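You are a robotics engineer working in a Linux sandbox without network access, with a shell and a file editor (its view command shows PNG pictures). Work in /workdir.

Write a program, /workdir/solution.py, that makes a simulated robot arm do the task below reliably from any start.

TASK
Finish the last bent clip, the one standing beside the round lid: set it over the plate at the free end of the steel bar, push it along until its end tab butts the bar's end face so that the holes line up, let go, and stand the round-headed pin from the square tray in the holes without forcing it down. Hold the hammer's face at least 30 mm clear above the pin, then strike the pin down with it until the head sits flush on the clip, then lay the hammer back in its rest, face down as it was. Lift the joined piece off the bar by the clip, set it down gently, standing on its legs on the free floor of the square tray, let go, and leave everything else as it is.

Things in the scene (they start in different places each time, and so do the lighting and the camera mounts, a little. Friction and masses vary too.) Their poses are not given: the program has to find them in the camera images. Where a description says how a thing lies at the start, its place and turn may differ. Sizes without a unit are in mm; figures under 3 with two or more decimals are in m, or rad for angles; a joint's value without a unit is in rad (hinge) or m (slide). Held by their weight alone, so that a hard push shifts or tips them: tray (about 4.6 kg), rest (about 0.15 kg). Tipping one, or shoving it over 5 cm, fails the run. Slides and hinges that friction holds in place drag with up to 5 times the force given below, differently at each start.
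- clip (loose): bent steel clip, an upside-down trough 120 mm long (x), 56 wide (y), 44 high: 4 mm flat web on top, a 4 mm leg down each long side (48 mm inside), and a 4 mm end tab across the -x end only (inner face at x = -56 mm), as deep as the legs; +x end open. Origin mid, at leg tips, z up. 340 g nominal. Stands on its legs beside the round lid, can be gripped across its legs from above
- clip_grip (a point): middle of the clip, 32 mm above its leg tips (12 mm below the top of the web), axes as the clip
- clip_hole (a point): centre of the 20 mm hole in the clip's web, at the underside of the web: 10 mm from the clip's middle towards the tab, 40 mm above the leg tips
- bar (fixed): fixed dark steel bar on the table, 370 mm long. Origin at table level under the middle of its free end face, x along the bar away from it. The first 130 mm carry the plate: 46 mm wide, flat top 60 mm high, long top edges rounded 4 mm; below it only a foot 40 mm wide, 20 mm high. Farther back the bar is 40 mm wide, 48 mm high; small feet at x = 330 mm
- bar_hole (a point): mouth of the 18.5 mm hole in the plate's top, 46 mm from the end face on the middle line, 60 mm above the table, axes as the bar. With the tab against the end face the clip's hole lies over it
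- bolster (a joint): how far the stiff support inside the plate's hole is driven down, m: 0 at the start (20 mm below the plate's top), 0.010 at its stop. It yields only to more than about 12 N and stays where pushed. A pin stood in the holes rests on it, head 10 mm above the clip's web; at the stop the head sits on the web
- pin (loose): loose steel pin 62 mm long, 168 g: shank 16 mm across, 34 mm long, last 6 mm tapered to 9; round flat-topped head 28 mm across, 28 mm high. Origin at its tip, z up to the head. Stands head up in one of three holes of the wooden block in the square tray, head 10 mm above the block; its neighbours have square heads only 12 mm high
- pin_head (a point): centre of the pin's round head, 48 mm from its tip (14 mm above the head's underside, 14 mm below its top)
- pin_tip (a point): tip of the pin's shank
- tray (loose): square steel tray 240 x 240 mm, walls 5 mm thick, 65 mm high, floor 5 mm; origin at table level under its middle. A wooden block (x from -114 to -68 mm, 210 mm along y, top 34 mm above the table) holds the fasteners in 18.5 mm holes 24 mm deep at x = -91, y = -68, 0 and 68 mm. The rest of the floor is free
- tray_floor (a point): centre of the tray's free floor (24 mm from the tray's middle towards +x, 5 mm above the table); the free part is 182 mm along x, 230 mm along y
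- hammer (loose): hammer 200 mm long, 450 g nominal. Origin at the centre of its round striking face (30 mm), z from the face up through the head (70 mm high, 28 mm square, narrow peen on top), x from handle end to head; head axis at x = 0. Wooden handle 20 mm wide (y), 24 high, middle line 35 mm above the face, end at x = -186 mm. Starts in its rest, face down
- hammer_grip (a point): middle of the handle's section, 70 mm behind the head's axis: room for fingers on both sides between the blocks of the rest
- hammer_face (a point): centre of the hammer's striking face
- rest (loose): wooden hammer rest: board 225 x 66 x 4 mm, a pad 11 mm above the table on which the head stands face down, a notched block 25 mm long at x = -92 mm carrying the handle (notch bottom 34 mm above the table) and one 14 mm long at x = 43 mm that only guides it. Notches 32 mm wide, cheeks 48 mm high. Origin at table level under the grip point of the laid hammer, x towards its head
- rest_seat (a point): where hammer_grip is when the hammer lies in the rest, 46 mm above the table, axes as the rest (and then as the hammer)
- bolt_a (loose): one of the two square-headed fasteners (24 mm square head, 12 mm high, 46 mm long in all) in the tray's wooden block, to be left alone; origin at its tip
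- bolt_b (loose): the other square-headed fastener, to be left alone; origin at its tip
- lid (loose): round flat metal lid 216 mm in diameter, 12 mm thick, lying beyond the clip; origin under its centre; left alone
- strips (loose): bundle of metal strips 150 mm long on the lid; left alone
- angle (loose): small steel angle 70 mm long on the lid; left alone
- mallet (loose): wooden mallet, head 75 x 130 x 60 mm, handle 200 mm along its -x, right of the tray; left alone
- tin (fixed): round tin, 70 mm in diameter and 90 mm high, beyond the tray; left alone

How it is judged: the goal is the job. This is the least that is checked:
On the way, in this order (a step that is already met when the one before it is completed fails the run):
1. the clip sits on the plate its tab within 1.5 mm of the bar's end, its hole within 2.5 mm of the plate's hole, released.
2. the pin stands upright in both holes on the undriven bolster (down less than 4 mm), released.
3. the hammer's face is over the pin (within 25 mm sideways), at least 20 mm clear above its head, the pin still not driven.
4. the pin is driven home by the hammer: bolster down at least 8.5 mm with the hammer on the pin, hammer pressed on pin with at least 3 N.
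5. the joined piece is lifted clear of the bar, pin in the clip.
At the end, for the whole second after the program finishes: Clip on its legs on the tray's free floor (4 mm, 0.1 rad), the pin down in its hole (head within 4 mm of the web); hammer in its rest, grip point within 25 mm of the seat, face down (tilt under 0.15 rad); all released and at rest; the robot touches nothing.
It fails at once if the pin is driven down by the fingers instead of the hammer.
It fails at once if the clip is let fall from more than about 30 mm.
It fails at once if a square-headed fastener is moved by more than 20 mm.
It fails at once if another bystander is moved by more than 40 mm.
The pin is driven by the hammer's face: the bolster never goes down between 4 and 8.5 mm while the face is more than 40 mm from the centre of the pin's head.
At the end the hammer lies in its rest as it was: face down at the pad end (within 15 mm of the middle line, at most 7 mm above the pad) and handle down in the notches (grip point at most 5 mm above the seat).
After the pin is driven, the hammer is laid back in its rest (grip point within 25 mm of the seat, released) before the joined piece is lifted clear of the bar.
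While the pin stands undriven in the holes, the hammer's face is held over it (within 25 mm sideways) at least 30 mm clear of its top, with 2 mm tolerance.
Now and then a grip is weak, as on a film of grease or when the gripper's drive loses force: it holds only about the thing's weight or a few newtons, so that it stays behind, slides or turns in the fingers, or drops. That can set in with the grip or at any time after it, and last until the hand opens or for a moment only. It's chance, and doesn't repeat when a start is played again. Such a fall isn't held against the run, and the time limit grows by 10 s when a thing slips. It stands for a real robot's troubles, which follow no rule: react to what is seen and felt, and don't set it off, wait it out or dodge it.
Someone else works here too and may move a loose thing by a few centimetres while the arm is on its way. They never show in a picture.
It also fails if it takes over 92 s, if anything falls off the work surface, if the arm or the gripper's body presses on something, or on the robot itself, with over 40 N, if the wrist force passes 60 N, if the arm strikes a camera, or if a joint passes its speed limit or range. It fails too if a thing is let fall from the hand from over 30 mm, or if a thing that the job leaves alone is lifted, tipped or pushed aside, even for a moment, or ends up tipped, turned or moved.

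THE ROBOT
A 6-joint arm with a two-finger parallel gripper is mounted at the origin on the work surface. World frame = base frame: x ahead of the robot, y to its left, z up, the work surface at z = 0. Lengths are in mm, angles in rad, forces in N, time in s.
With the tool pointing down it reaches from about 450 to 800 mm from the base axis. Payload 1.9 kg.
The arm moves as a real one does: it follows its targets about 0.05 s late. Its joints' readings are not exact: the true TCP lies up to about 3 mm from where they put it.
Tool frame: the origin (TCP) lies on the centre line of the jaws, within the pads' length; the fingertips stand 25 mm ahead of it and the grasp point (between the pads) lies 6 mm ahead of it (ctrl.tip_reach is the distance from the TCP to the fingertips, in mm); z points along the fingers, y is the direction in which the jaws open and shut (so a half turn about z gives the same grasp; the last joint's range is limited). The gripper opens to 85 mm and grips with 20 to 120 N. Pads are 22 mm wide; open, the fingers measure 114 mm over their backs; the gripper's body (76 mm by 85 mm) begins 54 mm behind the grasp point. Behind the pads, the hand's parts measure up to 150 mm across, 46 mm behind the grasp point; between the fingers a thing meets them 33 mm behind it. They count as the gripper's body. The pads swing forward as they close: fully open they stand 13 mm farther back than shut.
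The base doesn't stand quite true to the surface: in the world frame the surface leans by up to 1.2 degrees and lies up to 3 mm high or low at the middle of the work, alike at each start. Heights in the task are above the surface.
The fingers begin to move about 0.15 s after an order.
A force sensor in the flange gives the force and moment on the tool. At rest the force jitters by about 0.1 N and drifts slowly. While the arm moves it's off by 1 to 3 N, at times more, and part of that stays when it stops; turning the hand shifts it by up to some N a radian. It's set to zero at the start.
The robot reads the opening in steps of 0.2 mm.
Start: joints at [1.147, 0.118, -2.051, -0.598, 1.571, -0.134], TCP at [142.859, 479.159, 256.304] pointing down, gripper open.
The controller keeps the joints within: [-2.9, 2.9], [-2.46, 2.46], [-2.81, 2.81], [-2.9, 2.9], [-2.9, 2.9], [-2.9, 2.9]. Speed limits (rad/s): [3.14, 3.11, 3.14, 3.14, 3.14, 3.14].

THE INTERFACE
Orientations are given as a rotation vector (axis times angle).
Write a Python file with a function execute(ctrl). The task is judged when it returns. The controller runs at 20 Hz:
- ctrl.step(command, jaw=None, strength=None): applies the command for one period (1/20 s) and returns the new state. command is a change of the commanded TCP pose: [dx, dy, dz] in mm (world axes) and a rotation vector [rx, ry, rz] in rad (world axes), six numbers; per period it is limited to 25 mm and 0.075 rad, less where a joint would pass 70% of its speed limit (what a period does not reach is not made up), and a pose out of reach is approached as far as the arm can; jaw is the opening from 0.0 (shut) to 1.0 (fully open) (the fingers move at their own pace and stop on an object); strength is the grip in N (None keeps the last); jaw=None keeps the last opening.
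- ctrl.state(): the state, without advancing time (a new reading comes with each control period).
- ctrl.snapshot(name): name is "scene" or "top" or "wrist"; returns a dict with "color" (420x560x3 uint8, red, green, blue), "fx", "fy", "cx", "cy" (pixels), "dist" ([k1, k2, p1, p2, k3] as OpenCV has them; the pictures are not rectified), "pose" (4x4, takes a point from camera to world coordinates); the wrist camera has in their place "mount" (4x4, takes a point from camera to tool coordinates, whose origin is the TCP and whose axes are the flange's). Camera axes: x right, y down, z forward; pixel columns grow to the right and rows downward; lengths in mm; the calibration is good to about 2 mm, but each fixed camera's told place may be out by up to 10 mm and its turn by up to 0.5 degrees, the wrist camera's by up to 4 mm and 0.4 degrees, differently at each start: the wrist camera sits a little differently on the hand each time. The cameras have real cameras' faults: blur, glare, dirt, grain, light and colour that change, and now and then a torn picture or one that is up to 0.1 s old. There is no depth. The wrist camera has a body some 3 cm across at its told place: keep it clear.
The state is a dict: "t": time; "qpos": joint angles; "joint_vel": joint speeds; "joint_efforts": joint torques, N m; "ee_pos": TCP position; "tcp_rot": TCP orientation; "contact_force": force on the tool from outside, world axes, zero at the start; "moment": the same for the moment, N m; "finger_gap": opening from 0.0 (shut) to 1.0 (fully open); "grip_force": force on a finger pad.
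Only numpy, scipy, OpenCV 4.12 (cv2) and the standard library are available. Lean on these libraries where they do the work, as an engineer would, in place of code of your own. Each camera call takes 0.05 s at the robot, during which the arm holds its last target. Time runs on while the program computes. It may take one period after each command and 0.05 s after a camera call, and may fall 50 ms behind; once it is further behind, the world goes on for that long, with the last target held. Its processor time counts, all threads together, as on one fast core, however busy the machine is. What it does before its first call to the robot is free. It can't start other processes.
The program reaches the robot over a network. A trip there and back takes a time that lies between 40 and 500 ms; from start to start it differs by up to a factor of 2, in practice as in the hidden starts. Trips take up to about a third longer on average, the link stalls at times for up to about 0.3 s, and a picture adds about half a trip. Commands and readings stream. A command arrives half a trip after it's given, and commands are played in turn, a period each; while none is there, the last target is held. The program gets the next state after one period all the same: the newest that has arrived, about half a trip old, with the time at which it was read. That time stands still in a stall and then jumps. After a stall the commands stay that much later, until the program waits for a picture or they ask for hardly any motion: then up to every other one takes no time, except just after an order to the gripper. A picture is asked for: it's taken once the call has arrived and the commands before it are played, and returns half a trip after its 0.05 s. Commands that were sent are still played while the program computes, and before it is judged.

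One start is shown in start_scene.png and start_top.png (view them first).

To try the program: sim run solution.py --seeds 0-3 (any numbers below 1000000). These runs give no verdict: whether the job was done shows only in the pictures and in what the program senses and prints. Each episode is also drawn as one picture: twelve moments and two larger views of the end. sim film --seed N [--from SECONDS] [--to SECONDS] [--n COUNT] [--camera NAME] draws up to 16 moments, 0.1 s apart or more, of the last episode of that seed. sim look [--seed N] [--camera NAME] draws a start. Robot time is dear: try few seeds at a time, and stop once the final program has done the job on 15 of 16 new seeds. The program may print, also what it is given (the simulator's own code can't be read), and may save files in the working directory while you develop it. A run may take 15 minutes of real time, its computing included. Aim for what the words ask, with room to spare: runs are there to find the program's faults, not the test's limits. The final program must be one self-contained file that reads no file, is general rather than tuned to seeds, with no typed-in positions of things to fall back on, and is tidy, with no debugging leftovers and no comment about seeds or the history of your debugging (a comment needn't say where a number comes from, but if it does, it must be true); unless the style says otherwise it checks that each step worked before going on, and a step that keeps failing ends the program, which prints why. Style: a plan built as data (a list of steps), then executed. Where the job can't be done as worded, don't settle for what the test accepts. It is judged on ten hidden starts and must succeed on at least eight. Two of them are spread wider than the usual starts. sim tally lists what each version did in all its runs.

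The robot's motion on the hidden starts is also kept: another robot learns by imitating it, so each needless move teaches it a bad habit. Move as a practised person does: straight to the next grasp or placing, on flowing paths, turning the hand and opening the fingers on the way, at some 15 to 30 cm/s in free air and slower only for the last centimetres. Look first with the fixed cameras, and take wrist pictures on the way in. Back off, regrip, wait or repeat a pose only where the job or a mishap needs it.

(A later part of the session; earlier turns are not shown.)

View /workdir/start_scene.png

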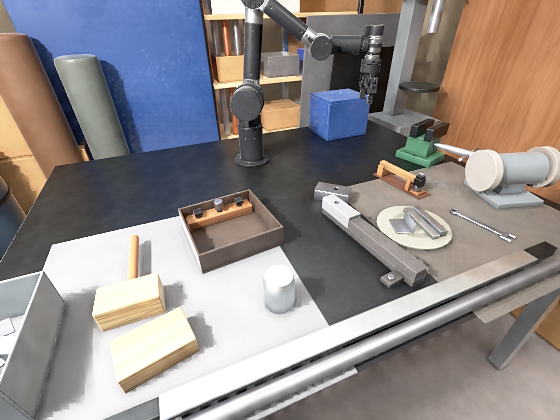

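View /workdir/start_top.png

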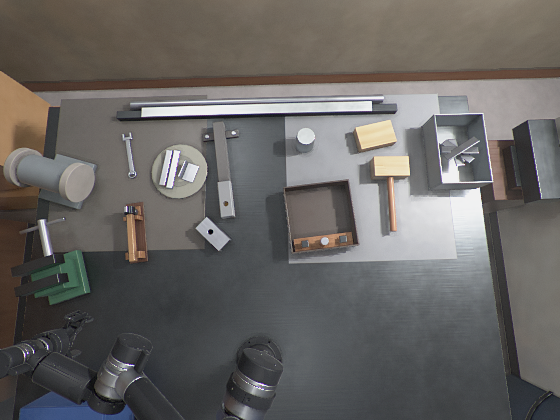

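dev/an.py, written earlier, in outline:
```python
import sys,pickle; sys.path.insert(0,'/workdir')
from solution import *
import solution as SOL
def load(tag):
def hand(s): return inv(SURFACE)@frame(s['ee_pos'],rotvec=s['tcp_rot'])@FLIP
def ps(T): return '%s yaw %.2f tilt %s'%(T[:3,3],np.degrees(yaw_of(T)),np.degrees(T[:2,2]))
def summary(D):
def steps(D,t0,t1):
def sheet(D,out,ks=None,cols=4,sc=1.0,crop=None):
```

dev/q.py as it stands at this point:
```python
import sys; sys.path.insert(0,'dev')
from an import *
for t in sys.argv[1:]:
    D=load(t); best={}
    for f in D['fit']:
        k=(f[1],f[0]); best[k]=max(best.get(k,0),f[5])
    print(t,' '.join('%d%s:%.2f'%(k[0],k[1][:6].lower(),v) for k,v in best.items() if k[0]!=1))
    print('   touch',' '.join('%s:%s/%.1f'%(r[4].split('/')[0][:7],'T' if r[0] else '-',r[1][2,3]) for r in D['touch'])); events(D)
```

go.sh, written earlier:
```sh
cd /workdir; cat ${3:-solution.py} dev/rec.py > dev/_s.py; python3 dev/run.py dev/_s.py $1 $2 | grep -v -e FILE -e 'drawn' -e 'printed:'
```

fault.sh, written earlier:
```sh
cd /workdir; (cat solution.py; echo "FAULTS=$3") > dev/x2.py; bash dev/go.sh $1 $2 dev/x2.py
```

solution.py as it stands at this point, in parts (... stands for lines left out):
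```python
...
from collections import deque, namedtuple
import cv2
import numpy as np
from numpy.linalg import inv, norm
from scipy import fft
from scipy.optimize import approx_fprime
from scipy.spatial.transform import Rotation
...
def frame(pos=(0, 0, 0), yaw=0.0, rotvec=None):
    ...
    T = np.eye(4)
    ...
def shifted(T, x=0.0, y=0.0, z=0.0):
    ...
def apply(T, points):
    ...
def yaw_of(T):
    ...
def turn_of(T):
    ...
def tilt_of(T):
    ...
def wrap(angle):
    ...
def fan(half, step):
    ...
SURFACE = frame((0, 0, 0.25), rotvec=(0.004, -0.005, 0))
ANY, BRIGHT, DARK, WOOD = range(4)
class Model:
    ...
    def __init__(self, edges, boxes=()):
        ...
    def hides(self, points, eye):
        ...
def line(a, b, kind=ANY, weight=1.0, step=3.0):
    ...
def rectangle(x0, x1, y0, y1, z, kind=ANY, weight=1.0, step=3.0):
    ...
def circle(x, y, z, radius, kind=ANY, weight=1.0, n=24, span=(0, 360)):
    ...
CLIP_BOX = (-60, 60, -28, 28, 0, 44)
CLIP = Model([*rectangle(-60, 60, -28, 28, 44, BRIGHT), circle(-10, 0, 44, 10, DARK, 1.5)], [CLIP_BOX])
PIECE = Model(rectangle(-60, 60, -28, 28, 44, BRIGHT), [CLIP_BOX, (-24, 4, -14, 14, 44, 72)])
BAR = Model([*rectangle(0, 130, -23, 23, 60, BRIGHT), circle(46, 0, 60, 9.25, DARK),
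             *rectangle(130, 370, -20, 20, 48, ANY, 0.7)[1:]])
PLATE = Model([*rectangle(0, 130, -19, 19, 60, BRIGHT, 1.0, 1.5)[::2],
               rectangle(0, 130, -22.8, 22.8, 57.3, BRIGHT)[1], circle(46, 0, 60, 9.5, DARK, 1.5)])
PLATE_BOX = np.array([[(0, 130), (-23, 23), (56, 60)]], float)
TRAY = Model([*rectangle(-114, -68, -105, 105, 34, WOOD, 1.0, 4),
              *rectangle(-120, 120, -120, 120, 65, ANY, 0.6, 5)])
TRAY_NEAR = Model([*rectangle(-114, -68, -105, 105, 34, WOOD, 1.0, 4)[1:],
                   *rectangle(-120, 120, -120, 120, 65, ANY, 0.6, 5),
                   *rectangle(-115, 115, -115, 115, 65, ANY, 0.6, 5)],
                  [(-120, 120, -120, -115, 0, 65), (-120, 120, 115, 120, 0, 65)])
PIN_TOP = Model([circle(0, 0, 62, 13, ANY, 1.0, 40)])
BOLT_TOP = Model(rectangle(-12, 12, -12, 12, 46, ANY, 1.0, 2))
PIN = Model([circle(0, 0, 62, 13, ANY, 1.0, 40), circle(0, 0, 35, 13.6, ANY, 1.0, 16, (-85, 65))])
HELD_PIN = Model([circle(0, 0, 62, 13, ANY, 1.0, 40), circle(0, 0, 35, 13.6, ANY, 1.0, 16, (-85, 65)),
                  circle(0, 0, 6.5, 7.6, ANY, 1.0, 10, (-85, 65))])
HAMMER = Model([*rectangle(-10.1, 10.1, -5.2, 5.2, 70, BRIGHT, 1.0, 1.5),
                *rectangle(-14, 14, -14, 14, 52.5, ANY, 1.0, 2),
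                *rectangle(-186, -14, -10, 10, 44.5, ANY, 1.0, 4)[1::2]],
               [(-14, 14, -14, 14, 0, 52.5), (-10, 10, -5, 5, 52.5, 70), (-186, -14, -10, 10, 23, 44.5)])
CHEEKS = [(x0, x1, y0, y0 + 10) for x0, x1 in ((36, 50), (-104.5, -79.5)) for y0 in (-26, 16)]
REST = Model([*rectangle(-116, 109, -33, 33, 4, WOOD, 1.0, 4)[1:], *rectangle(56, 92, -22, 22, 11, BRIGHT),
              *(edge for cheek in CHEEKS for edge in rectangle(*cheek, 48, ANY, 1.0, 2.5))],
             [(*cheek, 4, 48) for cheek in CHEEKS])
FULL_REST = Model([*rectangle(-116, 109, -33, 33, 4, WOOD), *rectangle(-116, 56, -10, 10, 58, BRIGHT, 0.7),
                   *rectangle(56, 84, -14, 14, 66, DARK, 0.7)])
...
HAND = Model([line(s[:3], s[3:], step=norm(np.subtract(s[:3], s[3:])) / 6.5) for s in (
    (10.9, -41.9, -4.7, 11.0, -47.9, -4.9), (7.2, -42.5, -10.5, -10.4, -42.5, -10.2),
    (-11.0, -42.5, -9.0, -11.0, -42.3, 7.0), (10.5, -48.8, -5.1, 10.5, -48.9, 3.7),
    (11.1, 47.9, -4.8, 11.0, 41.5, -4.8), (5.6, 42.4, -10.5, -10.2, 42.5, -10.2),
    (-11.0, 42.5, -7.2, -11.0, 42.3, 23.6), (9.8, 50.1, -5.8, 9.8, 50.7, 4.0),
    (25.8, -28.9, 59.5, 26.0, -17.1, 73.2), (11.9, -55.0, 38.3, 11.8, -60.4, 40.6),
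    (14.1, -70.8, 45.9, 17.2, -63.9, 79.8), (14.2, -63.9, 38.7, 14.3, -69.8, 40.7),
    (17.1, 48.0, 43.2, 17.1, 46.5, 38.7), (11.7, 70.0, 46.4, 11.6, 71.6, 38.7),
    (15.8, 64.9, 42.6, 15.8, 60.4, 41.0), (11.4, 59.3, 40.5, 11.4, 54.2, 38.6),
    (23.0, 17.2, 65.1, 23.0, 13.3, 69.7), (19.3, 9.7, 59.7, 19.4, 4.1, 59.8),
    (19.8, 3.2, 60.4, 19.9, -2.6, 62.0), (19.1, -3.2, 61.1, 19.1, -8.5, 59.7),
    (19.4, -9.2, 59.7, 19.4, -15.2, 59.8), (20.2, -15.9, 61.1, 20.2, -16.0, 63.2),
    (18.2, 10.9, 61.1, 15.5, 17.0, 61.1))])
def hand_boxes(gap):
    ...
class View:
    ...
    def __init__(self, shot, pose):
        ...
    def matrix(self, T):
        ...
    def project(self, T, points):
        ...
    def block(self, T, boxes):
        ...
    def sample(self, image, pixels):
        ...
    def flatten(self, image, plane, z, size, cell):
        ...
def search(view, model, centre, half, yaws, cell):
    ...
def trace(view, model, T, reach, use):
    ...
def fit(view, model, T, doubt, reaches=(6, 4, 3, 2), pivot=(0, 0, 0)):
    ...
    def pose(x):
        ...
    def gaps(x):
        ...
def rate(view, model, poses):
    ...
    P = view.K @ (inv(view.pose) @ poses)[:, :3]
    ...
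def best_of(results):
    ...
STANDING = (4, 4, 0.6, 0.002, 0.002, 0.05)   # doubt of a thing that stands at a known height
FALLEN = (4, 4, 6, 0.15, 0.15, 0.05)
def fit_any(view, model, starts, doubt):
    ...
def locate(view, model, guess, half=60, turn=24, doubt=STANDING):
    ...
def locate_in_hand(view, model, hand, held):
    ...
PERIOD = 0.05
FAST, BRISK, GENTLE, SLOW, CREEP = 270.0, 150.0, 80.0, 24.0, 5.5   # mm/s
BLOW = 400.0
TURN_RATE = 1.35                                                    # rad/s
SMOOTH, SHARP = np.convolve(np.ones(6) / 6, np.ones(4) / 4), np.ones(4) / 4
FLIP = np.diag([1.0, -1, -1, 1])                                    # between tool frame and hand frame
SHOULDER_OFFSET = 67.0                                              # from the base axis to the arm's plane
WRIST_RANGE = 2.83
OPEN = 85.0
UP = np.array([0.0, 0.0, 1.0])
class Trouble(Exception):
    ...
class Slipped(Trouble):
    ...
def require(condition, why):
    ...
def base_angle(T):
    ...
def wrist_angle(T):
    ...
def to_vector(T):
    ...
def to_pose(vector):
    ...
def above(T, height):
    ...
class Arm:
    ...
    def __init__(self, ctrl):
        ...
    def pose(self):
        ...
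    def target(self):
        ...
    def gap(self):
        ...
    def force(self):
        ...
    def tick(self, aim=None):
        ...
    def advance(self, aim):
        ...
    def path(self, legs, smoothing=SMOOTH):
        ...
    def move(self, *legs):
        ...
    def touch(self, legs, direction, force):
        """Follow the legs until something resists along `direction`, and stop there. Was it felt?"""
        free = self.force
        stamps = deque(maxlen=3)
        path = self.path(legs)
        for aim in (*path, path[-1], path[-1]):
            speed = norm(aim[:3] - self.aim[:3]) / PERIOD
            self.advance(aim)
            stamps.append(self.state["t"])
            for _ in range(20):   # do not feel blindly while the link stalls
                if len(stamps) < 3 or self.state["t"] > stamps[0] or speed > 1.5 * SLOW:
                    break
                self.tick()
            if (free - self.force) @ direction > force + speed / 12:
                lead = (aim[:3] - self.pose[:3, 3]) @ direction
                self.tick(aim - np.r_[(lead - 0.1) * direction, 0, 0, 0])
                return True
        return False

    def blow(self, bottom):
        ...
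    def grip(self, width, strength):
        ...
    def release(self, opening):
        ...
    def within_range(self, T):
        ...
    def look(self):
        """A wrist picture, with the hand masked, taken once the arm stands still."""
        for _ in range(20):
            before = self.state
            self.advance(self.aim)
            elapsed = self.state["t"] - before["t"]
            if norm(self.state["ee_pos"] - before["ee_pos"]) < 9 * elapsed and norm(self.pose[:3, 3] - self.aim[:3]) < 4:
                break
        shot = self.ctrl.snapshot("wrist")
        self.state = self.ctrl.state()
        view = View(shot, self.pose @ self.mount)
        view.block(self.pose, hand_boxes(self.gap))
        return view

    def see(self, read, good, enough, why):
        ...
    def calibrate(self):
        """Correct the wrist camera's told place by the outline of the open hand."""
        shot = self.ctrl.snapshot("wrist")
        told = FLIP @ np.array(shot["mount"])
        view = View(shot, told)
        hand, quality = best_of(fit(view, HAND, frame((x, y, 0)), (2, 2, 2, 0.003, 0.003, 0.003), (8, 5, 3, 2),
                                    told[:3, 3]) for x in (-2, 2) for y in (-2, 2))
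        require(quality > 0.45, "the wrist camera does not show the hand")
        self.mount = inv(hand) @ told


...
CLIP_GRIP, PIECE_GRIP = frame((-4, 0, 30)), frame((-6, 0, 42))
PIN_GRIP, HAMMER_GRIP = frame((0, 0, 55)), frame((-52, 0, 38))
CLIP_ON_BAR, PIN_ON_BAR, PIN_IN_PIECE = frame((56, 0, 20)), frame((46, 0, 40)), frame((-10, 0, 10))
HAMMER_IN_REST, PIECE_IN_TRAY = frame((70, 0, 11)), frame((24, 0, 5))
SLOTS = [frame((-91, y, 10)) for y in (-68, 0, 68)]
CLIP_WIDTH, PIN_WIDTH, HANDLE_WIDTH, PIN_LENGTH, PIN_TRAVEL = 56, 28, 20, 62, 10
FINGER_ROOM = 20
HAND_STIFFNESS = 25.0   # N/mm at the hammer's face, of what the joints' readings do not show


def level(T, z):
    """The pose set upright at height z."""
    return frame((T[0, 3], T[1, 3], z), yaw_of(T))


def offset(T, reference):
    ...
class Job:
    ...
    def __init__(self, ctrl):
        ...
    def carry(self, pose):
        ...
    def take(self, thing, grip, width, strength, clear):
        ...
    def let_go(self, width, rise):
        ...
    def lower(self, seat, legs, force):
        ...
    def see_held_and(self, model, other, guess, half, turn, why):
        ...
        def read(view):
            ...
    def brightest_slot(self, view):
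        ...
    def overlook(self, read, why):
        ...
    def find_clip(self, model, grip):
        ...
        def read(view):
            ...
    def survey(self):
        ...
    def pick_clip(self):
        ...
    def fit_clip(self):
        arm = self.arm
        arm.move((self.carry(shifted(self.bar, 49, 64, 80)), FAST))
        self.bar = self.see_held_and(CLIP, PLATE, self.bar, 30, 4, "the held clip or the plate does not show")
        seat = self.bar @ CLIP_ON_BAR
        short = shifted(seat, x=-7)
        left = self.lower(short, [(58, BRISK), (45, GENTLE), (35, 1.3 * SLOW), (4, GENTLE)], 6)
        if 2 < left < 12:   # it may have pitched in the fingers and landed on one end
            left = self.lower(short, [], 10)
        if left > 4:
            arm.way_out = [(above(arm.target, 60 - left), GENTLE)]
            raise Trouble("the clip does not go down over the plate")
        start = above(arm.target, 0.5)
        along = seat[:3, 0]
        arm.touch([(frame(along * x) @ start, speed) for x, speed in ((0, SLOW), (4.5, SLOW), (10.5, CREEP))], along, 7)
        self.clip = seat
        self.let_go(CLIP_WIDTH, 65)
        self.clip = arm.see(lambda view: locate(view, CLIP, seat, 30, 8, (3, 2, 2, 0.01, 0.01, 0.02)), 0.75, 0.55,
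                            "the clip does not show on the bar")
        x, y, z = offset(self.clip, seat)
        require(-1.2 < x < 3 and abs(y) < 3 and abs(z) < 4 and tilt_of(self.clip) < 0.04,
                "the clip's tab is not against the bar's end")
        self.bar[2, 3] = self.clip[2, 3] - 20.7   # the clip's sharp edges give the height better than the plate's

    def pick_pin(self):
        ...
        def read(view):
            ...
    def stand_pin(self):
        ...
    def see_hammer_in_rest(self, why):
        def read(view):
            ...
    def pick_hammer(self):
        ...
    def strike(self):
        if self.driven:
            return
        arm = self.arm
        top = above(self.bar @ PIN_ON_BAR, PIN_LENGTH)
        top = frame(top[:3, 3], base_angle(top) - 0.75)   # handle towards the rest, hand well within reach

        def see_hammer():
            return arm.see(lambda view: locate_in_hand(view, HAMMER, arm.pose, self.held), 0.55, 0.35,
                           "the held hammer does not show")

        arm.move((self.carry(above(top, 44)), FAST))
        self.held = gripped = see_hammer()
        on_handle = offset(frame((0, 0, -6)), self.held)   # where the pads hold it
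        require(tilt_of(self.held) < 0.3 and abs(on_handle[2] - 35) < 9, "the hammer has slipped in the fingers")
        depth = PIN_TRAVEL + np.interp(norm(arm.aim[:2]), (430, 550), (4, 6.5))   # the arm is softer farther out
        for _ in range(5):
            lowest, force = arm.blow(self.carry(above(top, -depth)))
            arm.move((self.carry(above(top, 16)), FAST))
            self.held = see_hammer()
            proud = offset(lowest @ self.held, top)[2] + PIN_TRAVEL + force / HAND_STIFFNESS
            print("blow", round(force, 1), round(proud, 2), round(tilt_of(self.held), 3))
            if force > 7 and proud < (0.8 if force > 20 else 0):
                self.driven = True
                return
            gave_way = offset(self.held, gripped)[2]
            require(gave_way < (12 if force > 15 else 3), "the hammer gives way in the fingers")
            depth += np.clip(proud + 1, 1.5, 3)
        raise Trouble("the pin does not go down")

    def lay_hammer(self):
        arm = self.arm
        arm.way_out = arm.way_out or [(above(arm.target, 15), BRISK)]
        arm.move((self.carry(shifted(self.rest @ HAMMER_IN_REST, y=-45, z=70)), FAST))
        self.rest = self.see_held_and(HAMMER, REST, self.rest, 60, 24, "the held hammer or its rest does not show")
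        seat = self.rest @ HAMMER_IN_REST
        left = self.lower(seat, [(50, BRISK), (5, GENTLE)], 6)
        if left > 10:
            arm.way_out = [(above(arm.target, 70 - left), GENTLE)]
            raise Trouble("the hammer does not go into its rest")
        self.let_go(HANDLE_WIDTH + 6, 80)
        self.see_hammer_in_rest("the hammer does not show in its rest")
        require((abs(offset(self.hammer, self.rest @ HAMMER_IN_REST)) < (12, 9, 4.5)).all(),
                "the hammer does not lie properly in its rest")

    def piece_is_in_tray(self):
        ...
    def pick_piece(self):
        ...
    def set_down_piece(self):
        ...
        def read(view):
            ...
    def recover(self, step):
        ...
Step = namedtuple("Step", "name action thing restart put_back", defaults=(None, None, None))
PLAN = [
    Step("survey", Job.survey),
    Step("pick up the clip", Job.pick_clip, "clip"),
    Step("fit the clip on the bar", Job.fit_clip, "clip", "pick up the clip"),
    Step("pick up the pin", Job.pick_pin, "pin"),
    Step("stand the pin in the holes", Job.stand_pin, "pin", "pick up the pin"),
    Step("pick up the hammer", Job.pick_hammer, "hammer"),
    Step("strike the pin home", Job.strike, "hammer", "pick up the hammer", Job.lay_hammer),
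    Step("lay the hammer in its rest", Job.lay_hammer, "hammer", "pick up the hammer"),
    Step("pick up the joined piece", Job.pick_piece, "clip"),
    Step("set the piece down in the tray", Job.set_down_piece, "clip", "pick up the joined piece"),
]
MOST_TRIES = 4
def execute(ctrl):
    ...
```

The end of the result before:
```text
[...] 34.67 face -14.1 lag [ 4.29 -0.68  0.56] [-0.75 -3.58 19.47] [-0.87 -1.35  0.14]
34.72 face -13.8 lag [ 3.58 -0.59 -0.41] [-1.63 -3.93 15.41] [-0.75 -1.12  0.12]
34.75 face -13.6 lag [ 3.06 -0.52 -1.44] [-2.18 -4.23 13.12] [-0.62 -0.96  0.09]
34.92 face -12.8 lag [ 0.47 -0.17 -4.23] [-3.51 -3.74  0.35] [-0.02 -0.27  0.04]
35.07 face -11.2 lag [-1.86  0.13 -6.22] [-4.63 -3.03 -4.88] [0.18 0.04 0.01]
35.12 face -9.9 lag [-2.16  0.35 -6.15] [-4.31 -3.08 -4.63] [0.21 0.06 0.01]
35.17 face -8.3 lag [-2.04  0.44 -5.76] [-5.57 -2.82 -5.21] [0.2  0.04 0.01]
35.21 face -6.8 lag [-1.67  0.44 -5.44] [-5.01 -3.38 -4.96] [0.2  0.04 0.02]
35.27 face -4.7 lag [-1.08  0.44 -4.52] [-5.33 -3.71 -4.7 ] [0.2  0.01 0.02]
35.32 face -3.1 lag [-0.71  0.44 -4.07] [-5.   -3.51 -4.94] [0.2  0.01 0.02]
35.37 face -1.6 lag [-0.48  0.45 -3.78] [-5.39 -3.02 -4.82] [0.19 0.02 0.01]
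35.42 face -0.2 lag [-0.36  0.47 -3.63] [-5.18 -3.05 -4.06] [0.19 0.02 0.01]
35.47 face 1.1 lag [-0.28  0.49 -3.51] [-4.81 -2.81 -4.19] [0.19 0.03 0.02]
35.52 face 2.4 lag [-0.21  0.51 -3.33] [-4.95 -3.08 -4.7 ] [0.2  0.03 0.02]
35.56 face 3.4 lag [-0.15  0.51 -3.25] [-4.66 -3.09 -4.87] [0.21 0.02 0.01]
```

```bash
cd /workdir && cat > dev/t13.py <<'EOF'
import sys,glob; sys.path.insert(0,'dev')
from an import *
rows=[]
for t in sorted(glob.glob('data/[bcdefg]_*.pkl')):
    t=t[5:-4]; D=load(t)
    if t in('b_5','b_6'): continue
    C=[f for f in D['fit'] if f[0]=='CLIP' and 'fit_clip/see' in f[7] and 'held' not in f[7]]
    if not C: continue
    cz=max(C,key=lambda f:f[5])[4][2,3]
    T={r[4]:r for r in D['touch']}; 
    ct=T['fit_clip/lower'][1][2,3]-T['pick_clip/take'][2][2,3]; pt=T['stand_pin/lower'][1][2,3]-T['pick_pin/take'][2][2,3]+10
    pz=[f for f in D['fit'] if f[0]=='PIN' and 'stand' in f[7]][-1][4][2,3]
    hz=[f for f in D['fit'] if f[0]=='HAMMER' and 'pick_hammer' in f[7]]; 
    if 'pick_hammer/take' not in T: continue
    B=[];on=False
    for c,s in zip(D['cmd'],D['step']):
        b='blow' in s[4]
        if b and not on: B.append([])
        on=b
        if b: B[-1].append((hand(s[3])[2,3],hand(s[3])[2,3]-(s[3]['ee_pos']-c)[2],s[3]['contact_force'][2],norm(c[:2])))
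    for b in B:
        b=np.array(b); f0=b[0,2]; g=T['pick_hammer/take'][2][2,3]-10.7+.9
        print(t.ljust(6),'r %3.0f clipz %.1f cliptouch %.1f pintouch %.1f pinz %.1f | cmd %.1f low %.1f peak %2.0f static %2.0f'%(b[-1,3],cz,ct,pt,pz,b[-1,1]-g-102,b[:,0].min()-g-102,b[:,2].max()-f0,b[-1,2]-f0), ' flush~ %.1f'%(b[-1,0]-g-102+max(b[-1,2]-f0-10,0)/15), ' cmd25 %.1f'%(b[-1,1]-g-102-(25-(b[-1,2]-f0))/4.5))
EOF
python3 dev/t13.py | sort -k3 -n
```

```text
c_102  r 442 clipz 19.4 cliptouch 20.5 pintouch 40.8 pinz 38.3 | cmd -14.7 low -12.4 peak 43 static 26  flush~ -11.0  cmd25 -14.6
d_107  r 444 clipz 21.7 cliptouch 20.3 pintouch 40.7 pinz 40.2 | cmd -13.2 low -11.9 peak 10 static  1  flush~ -11.8  cmd25 -18.6
b_11   r 447 clipz 20.9 cliptouch 19.8 pintouch 40.9 pinz 39.3 | cmd -11.1 low -11.8 peak 41 static  7  flush~ -10.5  cmd25 -15.0
c_100  r 447 clipz 20.7 cliptouch 20.4 pintouch 41.2 pinz 39.2 | cmd -14.4 low -12.7 peak 50 static 24  flush~ -11.2  cmd25 -14.5
d_108  r 450 clipz 20.4 cliptouch 20.3 pintouch 41.0 pinz 38.8 | cmd -15.2 low -12.9 peak 34 static 19  flush~ -11.9  cmd25 -16.6
f_105  r 452 clipz 20.9 cliptouch 21.4 pintouch 41.0 pinz 39.2 | cmd -15.0 low -13.0 peak 18 static  6  flush~ -12.8  cmd25 -19.4
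c_103  r 470 clipz 20.5 cliptouch 20.2 pintouch 41.2 pinz 39.4 | cmd -14.4 low -12.6 peak 53 static 25  flush~ -10.9  cmd25 -14.4
b_9    r 475 clipz 20.9 cliptouch 20.1 pintouch 40.9 pinz 38.8 | cmd -13.7 low -13.1 peak 42 static  8  flush~ -12.1  cmd25 -17.5
d_106  r 478 clipz 21.1 cliptouch 20.7 pintouch 40.6 pinz 40.6 | cmd -15.2 low -12.4 peak 10 static  8  flush~ -12.4  cmd25 -19.1
b_4    r 487 clipz 20.4 cliptouch 20.6 pintouch 40.7 pinz 39.0 | cmd -10.5 low -11.9 peak 28 static  0  flush~ -10.8  cmd25 -16.0
e_111  r 502 clipz 20.9 cliptouch 21.0 pintouch 40.7 pinz 39.5 | cmd -15.7 low -12.3 peak  8 static  5  flush~ -12.3  cmd25 -20.1
d_109  r 506 clipz 20.8 cliptouch 20.5 pintouch 43.2 pinz 39.0 | cmd -15.7 low -12.3 peak 14 static 12  flush~ -12.2  cmd25 -18.7
e_112  r 506 clipz 20.3 cliptouch 20.3 pintouch 40.6 pinz 38.6 | cmd -16.5 low -13.1 peak 31 static 16  flush~ -12.3  cmd25 -18.4
f_104  r 511 clipz 20.5 cliptouch 20.3 pintouch 40.8 pinz 39.1 | cmd -14.8 low -12.1 peak 14 static  7  flush~ -12.1  cmd25 -18.7
f_104  r 511 clipz 20.5 cliptouch 20.3 pintouch 40.8 pinz 39.1 | cmd -16.3 low -12.4 peak 16 static 10  flush~ -12.3  cmd25 -19.5
e_113  r 512 clipz 20.1 cliptouch 19.9 pintouch 40.5 pinz 38.9 | cmd -16.9 low -13.0 peak 30 static 12  flush~ -12.5  cmd25 -19.8
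c_101  r 518 clipz 21.2 cliptouch 20.0 pintouch 41.1 pinz 39.4 | cmd -13.7 low -10.9 peak 11 static 10  flush~ -10.9  cmd25 -17.1
c_101  r 518 clipz 21.2 cliptouch 20.0 pintouch 41.1 pinz 39.4 | cmd -15.0 low -11.8 peak 25 static 12  flush~ -11.2  cmd25 -17.8
e_110  r 523 clipz 21.6 cliptouch 20.3 pintouch 40.7 pinz 40.7 | cmd -15.6 low -12.1 peak 12 static  8  flush~ -12.1  cmd25 -19.3
b_10   r 541 clipz 20.2 cliptouch 21.1 pintouch 45.2 pinz 39.5 | cmd -11.1 low -10.5 peak  9 static  1  flush~ -9.7  cmd25 -16.5
b_10   r 541 clipz 20.2 cliptouch 21.1 pintouch 45.2 pinz 39.5 | cmd -11.2 low -12.1 peak 36 static -0  flush~ -10.3  cmd25 -16.9
```

```bash
cd /workdir && python3 - <<'EOF'
s=open('solution.py').read()
def rep(a,b):
    global s
    assert s.count(a)==1,(s.count(a),a)
    s=s.replace(a,b)
def between(a,b,new):
    global s
    i=s.index(a); j=s.index(b,i); s=s[:i]+new+s[j:]
between("    def blow","    def grip",'''    def settle(self, within):
        """Wait until the readings show the hand at rest within this distance of its target."""
        for _ in range(20):
            before = self.state
            self.advance(self.aim)
            still = norm(self.state["ee_pos"] - before["ee_pos"]) < 9 * (self.state["t"] - before["t"])
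            if still and norm(self.pose[:3, 3] - self.aim[:3]) < within:
                return

    def blow(self, top, depth):
        """Swing down past the pose and follow through to `depth` below it. Returns the largest force felt."""
        free, most = self.force[2], 0.0
        path = self.path([(above(top, -4), BLOW), (above(top, -depth), 2 * SLOW)], SHARP)
        for aim in (*path, *[path[-1]] * 3):
            self.advance(aim)
            most = max(most, self.force[2] - free)
        self.settle(12)
        return max(most, self.force[2] - free)

''')
between("        for _ in range(20):\n            before = self.state\n            self.advance(self.aim)\n            elapsed",'        shot = self.ctrl.snapshot("wrist")\n        self.state',"        self.settle(4)\n")
rep("        self.bar[2, 3] = self.clip[2, 3] - 20.7   # the clip's sharp edges give the height better than the plate's\n","")
between("        depth = PIN_TRAVEL + np.interp","    def lay_hammer",'''        depth = PIN_TRAVEL + np.interp(norm(arm.aim[:2]), (440, 510), (6, 8))   # the arm is softer farther out
        for _ in range(5):
            force = arm.blow(self.carry(top), depth)
            lowest = arm.pose
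            arm.move((self.carry(above(top, 16)), FAST))
            self.held = see_hammer()
            proud = offset(lowest @ self.held, top)[2] + PIN_TRAVEL
            print("blow", round(force, 1), round(proud, 2), round(tilt_of(self.held), 3))
            if force > HOME_FORCE and proud < -0.5:
                self.driven = True
                return
            gave_way = offset(self.held, gripped)[2]
            require(gave_way < (12 if force > HOME_FORCE else 4), "the hammer gives way in the fingers")
            depth += 1 if force > 2 * HOME_FORCE else 2.5
        raise Trouble("the pin does not go down")

''')
rep("HAND_STIFFNESS = 25.0   # N/mm at the hammer's face, of what the joints' readings do not show\n","HOME_FORCE = 18.0   # N, well above what the bolster yields to: the pin's head is on the clip\n")
open('solution.py','w').write(s)
EOF
bash dev/go.sh 114-117 g; python3 dev/q.py g_114 g_115 g_116 g_117;  python3 dev/t13.py | grep g_
```

```text
seed 114: ran (56.56 s, 0.88 s of it while the program computed)
  peaks (forces smoothed over 0.04 s; joint_speed as a share of its limit): {'wrist_N': 25.43, 'joint_speed': 0.47}
    6.4 s, fit the clip on the bar: it slipped out of the fingers
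    31.2 s, strike the pin home: it slipped out of the fingers
    blow 15.7 -1.7 0.025
    blow 30.1 -2.13 0.025
    Done after 55.2 s.
seed 115: ran (53.76 s, 0.92 s of it while the program computed)
  peaks (forces smoothed over 0.04 s; joint_speed as a share of its limit): {'wrist_N': 22.79, 'joint_speed': 0.46}
    blow 20.7 -2.3 0.021
    43.6 s, set the piece down in the tray: it slipped out of the fingers
    Done after 52.4 s.
seed 116: ran (53.94 s, 0.48 s of it while the program computed)
  peaks (forces smoothed over 0.04 s; joint_speed as a share of its limit): {'wrist_N': 27.88, 'joint_speed': 0.58}
    blow 14.5 -1.9 0.022
    blow 32.8 -2.5 0.022
    Done after 52.6 s.
seed 117: ran (51.58 s, 0.68 s of it while the program computed)
  peaks (forces smoothed over 0.04 s; joint_speed as a share of its limit): {'wrist_N': 22.64, 'joint_speed': 0.47}; upsets: ['clip was moved 29 mm at 2.5 s']
    blow 27.4 -1.97 0.018
    Done after 50.2 s.
4 run

g_114 0hand:0.92 2clip:0.95 3clip:0.94 4clip:0.90 4plate:1.00 5clip:0.96 6tray_n:0.96 6pin_to:0.90 6bolt_t:0.33 7held_p:0.79 8pin:0.90 9rest:0.95 9hammer:0.75 10rest:0.89 10hammer:0.86 11hammer:0.80 12hammer:0.78 13hammer:0.81 14hammer:0.78 14rest:0.94 15rest:0.98 15hammer:0.89 16piece:1.00 17piece:0.90 17tray_n:0.89 18piece:1.00 18pin:0.88
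   touch pick_cl:-/30.9 pick_cl:-/31.5 fit_cli:T/52.0 fit_cli:T/52.3 pick_pi:-/65.1 stand_p:T/95.4 pick_ha:-/49.1 pick_ha:-/50.0 lay_ham:T/49.8 pick_pi:-/62.9 set_dow:T/47.6
  DIP t=6.0 fit_clip/move/advance/tick 8/55.7 8/55.7 7/55.7 6/55.7 5/55.7 4/55.7 6/55.5 0/48.8 0/44.7 0/44.0 0/44.0 0/44.0
  DIP t=30.7 strike/move/advance/tick 117/18.3 88/18.9 33/19.4 29/19.6 27/19.6 23/19.6 20/19.6 15/19.6 23/19.0 0/16.2 0/9.5 0/8.1
  dF pick_clip:30 fit_clip:32 pick_pin:5 stand_pin:9 pick_hammer:4 strike:31 lay_hammer:18 pick_piece:8 set_down_piece:14
g_115 0hand:0.72 2clip:0.88 3clip:0.79 3plate:0.82 4clip:0.97 5tray_n:0.89 5pin_to:1.00 5bolt_t:0.54 6held_p:0.72 7pin:0.90 8rest:0.87 8hammer:0.86 9hammer:0.79 10hammer:0.73 11hammer:0.83 11rest:0.81 12rest:0.90 12hammer:0.89 13piece:1.00 14piece:1.00 15piece:0.96 15tray_n:0.91 16piece:1.00 16pin:0.80
   touch pick_cl:-/29.9 fit_cli:T/50.3 fit_cli:T/50.7 pick_pi:-/63.8 stand_p:T/94.3 pick_ha:-/48.4 lay_ham:T/51.2 pick_pi:-/60.5 pick_pi:-/61.0 set_dow:T/45.9
  DIP t=43.0 set_down_piece/move/advance/tick 16/55.5 14/55.5 14/55.5 14/55.5 13/55.5 12/55.5 10/55.5 9/55.5 12/55.3 13/54.6 0/47.4 0/44.0
  dF pick_clip:5 fit_clip:25 pick_pin:3 stand_pin:11 pick_hammer:3 strike:24 lay_hammer:10 pick_piece:17 set_down_piece:22
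g_116 0hand:0.90 2clip:0.92 3clip:0.94 3plate:0.84 4clip:0.97 5tray_n:0.96 5pin_to:0.95 5bolt_t:0.42 6held_p:0.80 7pin:0.84 8rest:0.86 8hammer:0.86 9hammer:0.86 10hammer:0.84 11hammer:0.84 12hammer:0.89 12rest:0.84 13rest:0.89 13hammer:0.93 14piece:1.00 15piece:0.98 15tray_n:0.93 16piece:1.00 16pin:0.61
   touch pick_cl:-/31.2 fit_cli:T/51.3 fit_cli:T/51.9 pick_pi:-/64.7 stand_p:T/95.1 pick_ha:-/49.1 lay_ham:T/49.7 pick_pi:-/62.8 set_dow:T/47.5
  dF pick_clip:5 fit_clip:15 pick_pin:5 stand_pin:10 pick_hammer:3 strike:34 lay_hammer:14 pick_piece:18 set_down_piece:25
g_117 0hand:0.92 2clip:0.89 3clip:0.90 3plate:1.00 4clip:0.95 5tray_n:0.95 5pin_to:0.75 5bolt_t:0.49 6held_p:0.65 7pin:0.83 8rest:0.87 8hammer:0.85 9hammer:0.81 10hammer:0.79 11hammer:0.87 11rest:0.79 12rest:0.89 12hammer:0.91 13piece:1.00 14piece:0.96 14tray_n:0.95 15piece:1.00 15pin:0.52
   touch pick_cl:-/31.0 fit_cli:T/51.3 fit_cli:T/52.0 pick_pi:-/63.4 stand_p:T/93.6 pick_ha:-/48.5 lay_ham:T/49.7 pick_pi:-/62.5 set_dow:T/47.4
  dF pick_clip:15 fit_clip:20 pick_pin:5 stand_pin:12 pick_hammer:8 strike:28 lay_hammer:9 pick_piece:17 set_down_piece:23
g_114  r 444 clipz 20.8 cliptouch 20.9 pintouch 41.0 pinz 39.6 | cmd -16.7 low -12.3 peak 15 static 14  flush~ -12.0  cmd25 -19.1
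g_114  r 444 clipz 20.8 cliptouch 20.9 pintouch 41.0 pinz 39.6 | cmd -19.2 low -13.4 peak 30 static 30  flush~ -12.1  cmd25 -18.1
g_115  r 543 clipz 18.6 cliptouch 20.6 pintouch 41.3 pinz 38.1 | cmd -18.2 low -13.1 peak 21 static 20  flush~ -12.4  cmd25 -19.2
g_116  r 475 clipz 20.5 cliptouch 20.3 pintouch 40.9 pinz 40.6 | cmd -17.8 low -12.8 peak 14 static 11  flush~ -12.7  cmd25 -20.8
g_116  r 475 clipz 20.5 cliptouch 20.3 pintouch 40.9 pinz 40.6 | cmd -20.3 low -14.0 peak 33 static 33  flush~ -12.5  cmd25 -18.4
g_117  r 478 clipz 20.0 cliptouch 20.5 pintouch 40.6 pinz 38.6 | cmd -17.5 low -12.6 peak 27 static 25  flush~ -11.6  cmd25 -17.4
```

```bash
cd /workdir && python3 - <<'EOF'
s=open('solution.py').read()
a="        depth = PIN_TRAVEL + np.interp(norm(arm.aim[:2]), (440, 510), (6, 8))   # the arm is softer farther out\n"
assert a in s
s=s.replace(a,"        depth = PIN_TRAVEL + 9   # the arm gives by about the extra as the pin comes home\n")
open('solution.py','w').write(s)
EOF
bash dev/fault.sh 118 f "[('stand_pin/move',0.3,0.4,30),('strike/move',1.3,0.25,19.9)]"; python3 dev/an.py f_118 | grep -e strike -e lay_ -e DIP -e dF | grep -v -e REST -e 'rest/see' | cut -c1-200
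```

```text
seed 118: ran (17.86 s, 0.19 s of it while the program computed)
  peaks (forces smoothed over 0.04 s; joint_speed as a share of its limit): {'wrist_N': 22.76, 'joint_speed': 0.28}; upsets: ['clip was moved 15 mm at 1.2 s']
    FAULT ('stand_pin/move', 0.3, 0.4, 30) at 15.7
    16.5 s, stand the pin in the holes: it slipped out of the fingers
    16.5 s, pick up the pin: the pin fell where it cannot stand
    16.5 s, pick up the pin: the pin fell where it cannot stand
    16.5 s, pick up the pin: the pin fell where it cannot stand
    16.5 s, pick up the pin: the pin fell where it cannot stand
    Giving up: could not pick up the pin in 4 tries.
1 run

  dF pick_clip:3 fit_clip:24 pick_pin:5 stand_pin:7
```

```bash
cd /workdir && python3 dev/an.py f_118 15.3 17 | cut -c1-140; python3 dev/an.py f_118 | tail -5 | cut -c1-150
```

```text
15.31 [ 412.18 -217.37   66.23] [0.15 0.22 0.24] F [-0.05 -1.58  2.46] M [0.07 0.14 0.01] gap 26.6 gf 39 pick_pin/take/grip/tick
15.36 [ 412.18 -217.37   66.23] [0.14 0.23 0.22] F [-0.15 -1.71  2.13] M [0.05 0.15 0.02] gap 26.6 gf 39 pick_pin/take/grip/tick
15.41 [ 412.18 -217.37   66.36] [0.13 0.22 0.08] F [-0.12 -1.86  2.24] M [0.05 0.14 0.02] gap 26.6 gf 39 nd_pin/move/advance/tick
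15.45 [ 412.18 -217.38   66.76] [ 0.14  0.23 -0.31] F [-0.21 -1.75  2.64] M [0.06 0.15 0.01] gap 26.6 gf 39 nd_pin/move/advance/tick
15.51 [ 412.18 -217.38   67.56] [ 0.15  0.22 -1.05] F [ 0.91 -1.8  -1.01] M [-0.01  0.01  0.01] gap 26.6 gf 39 nd_pin/move/advance/tick
15.55 [ 412.17 -217.39   68.89] [ 0.18  0.2  -2.01] F [ 0.43 -1.89 -1.66] M [0.01 0.04 0.01] gap 26.6 gf 39 nd_pin/move/advance/tick
15.60 [ 412.16 -217.39   70.76] [ 0.4   0.09 -2.86] F [ 0.74 -1.87 -1.4 ] M [-0.    0.01  0.02] gap 26.6 gf 39 nd_pin/move/advance/tick
15.64 [ 412.15 -217.41   73.16] [ 0.34  0.15 -4.33] F [ 0.79 -1.36 -1.62] M [-0.02  0.01  0.01] gap 26.6 gf 39 nd_pin/move/advance/tick
15.71 [ 412.13 -217.42   75.98] [ 0.07  0.37 -5.  ] F [-0.03 -1.17 -2.12] M [ 0.02  0.02 -0.02] gap 26.6 gf 39 nd_pin/move/advance/tick
15.76 [ 412.11 -217.44   79.27] [-0.05  0.5  -5.88] F [-0.09 -1.12 -2.19] M [ 0.01  0.02 -0.01] gap 26.6 gf 39 nd_pin/move/advance/tick
15.81 [ 412.09 -217.45   83.08] [-0.18  0.6  -6.74] F [-0.25 -1.03 -2.19] M [ 0.01  0.01 -0.  ] gap 26.6 gf 39 nd_pin/move/advance/tick
15.85 [ 412.07 -217.47   87.44] [-0.32  0.74 -8.36] F [ 0.18 -2.63 -2.1 ] M [ 0.06  0.02 -0.03] gap 26.6 gf 39 nd_pin/move/advance/tick
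15.90 [ 412.04 -217.5    92.52] [-0.57  0.98 -9.78] F [ 0.01 -2.11 -0.54] M [ 0.06  0.   -0.03] gap 29.6 gf 0 nd_pin/move/advance/tick
15.95 [ 412.01 -217.53   98.32] [ -0.94   1.3  -11.46] F [ 0.86 -1.54  0.04] M [0.01 0.02 0.01] gap 29.9 gf 0 nd_pin/move/advance/tick
16.01 [ 411.97 -217.56  104.81] [ -1.47   1.75 -12.55] F [ 0.03 -1.44 -0.69] M [ 0.04  0.02 -0.02] gap 29.9 gf 0 nd_pin/move/advance/tick
16.06 [ 411.93 -217.59  111.82] [ -1.64   1.94 -13.99] F [ 0.93 -1.03 -0.43] M [0.03 0.02 0.02] gap 29.9 gf 0 nd_pin/move/advance/tick
16.11 [ 411.96 -217.26  118.96] [ -1.69   1.62 -14.68] F [ 0.68 -1.81 -0.72] M [0.05 0.02 0.01] gap 29.9 gf 0 nd_pin/move/advance/tick
16.16 [ 412.15 -216.01  125.74] [ -1.83   0.33 -14.36] F [ 0.75 -1.92 -0.67] M [0.04 0.03 0.03] gap 29.9 gf 0 nd_pin/move/advance/tick
16.20 [ 412.6  -213.28  131.7 ] [ -2.19  -2.38 -14.13] F [-0.2  -2.17  0.08] M [0.03 0.03 0.  ] gap 29.9 gf 0 nd_pin/move/advance/tick
16.25 [ 413.41 -208.52  136.52] [ -2.68  -6.43 -11.6 ] F [-0.25 -2.11  0.19] M [-0.01  0.02 -0.03] gap 29.9 gf 0 nd_pin/move/advance/tick
16.31 [ 414.61 -201.54  140.11] [ -3.12 -10.8   -7.46] F [-0.31 -2.07  0.72] M [-0.05  0.    0.  ] gap 24.1 gf 0 nd_pin/move/advance/tick
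16.36 [ 416.21 -192.33  142.45] [ -3.61 -15.66  -4.41] F [-0.83 -2.8  -0.15] M [-0.01  0.05 -0.03] gap 17.1 gf 0 nd_pin/move/advance/tick
16.41 [ 417.41 -185.43  144.21] [ -2.51 -16.5   -1.45] F [-0.53 -1.78  0.56] M [-0.08  0.   -0.02] gap 16.0 gf 0 nd_pin/move/advance/tick
16.46 [ 418.21 -180.82  145.38] [ -0.91 -13.06   0.68] F [ 0.48 -1.38  0.94] M [ 0.   -0.01 -0.02] gap 16.0 gf 0 nd_pin/move/advance/tick
16.50 [ 418.61 -178.52  145.96] [-0.16 -8.85  1.48] F [0.27 0.22 0.15] M [ 0.08 -0.02 -0.  ] gap 16.0 gf 0 nd_pin/move/advance/tick
 13.7 #5 pick_pin/see                 BOLT_TOP  q0.40 [ 415.51 -217.98    9.71] yaw 1.78 tilt [-0.03 -0.04]  d[ 1.51 -0.4  -0.  ]  inhand 
 13.7 #5 pick_pin/see                 BOLT_TOP  q0.32 [ 409.55 -222.88    9.71] yaw 2.11 tilt [-0.03 -0.04]  d[ 0.23  0.13 -0.  ]  inhand 
 13.7 #5 pick_pin/see                 BOLT_TOP  q0.42 [ 408.9  -214.29    9.72] yaw 3.97 tilt [-0.03 -0.04]  d[ 0.16 -1.26 -0.  ]  inhand 
 14.8   touch False pick_pin/take [ 412.82 -217.56   65.06] [ 412.51 -217.11   64.79]
  dF pick_clip:3 fit_clip:24 pick_pin:5 stand_pin:7
```

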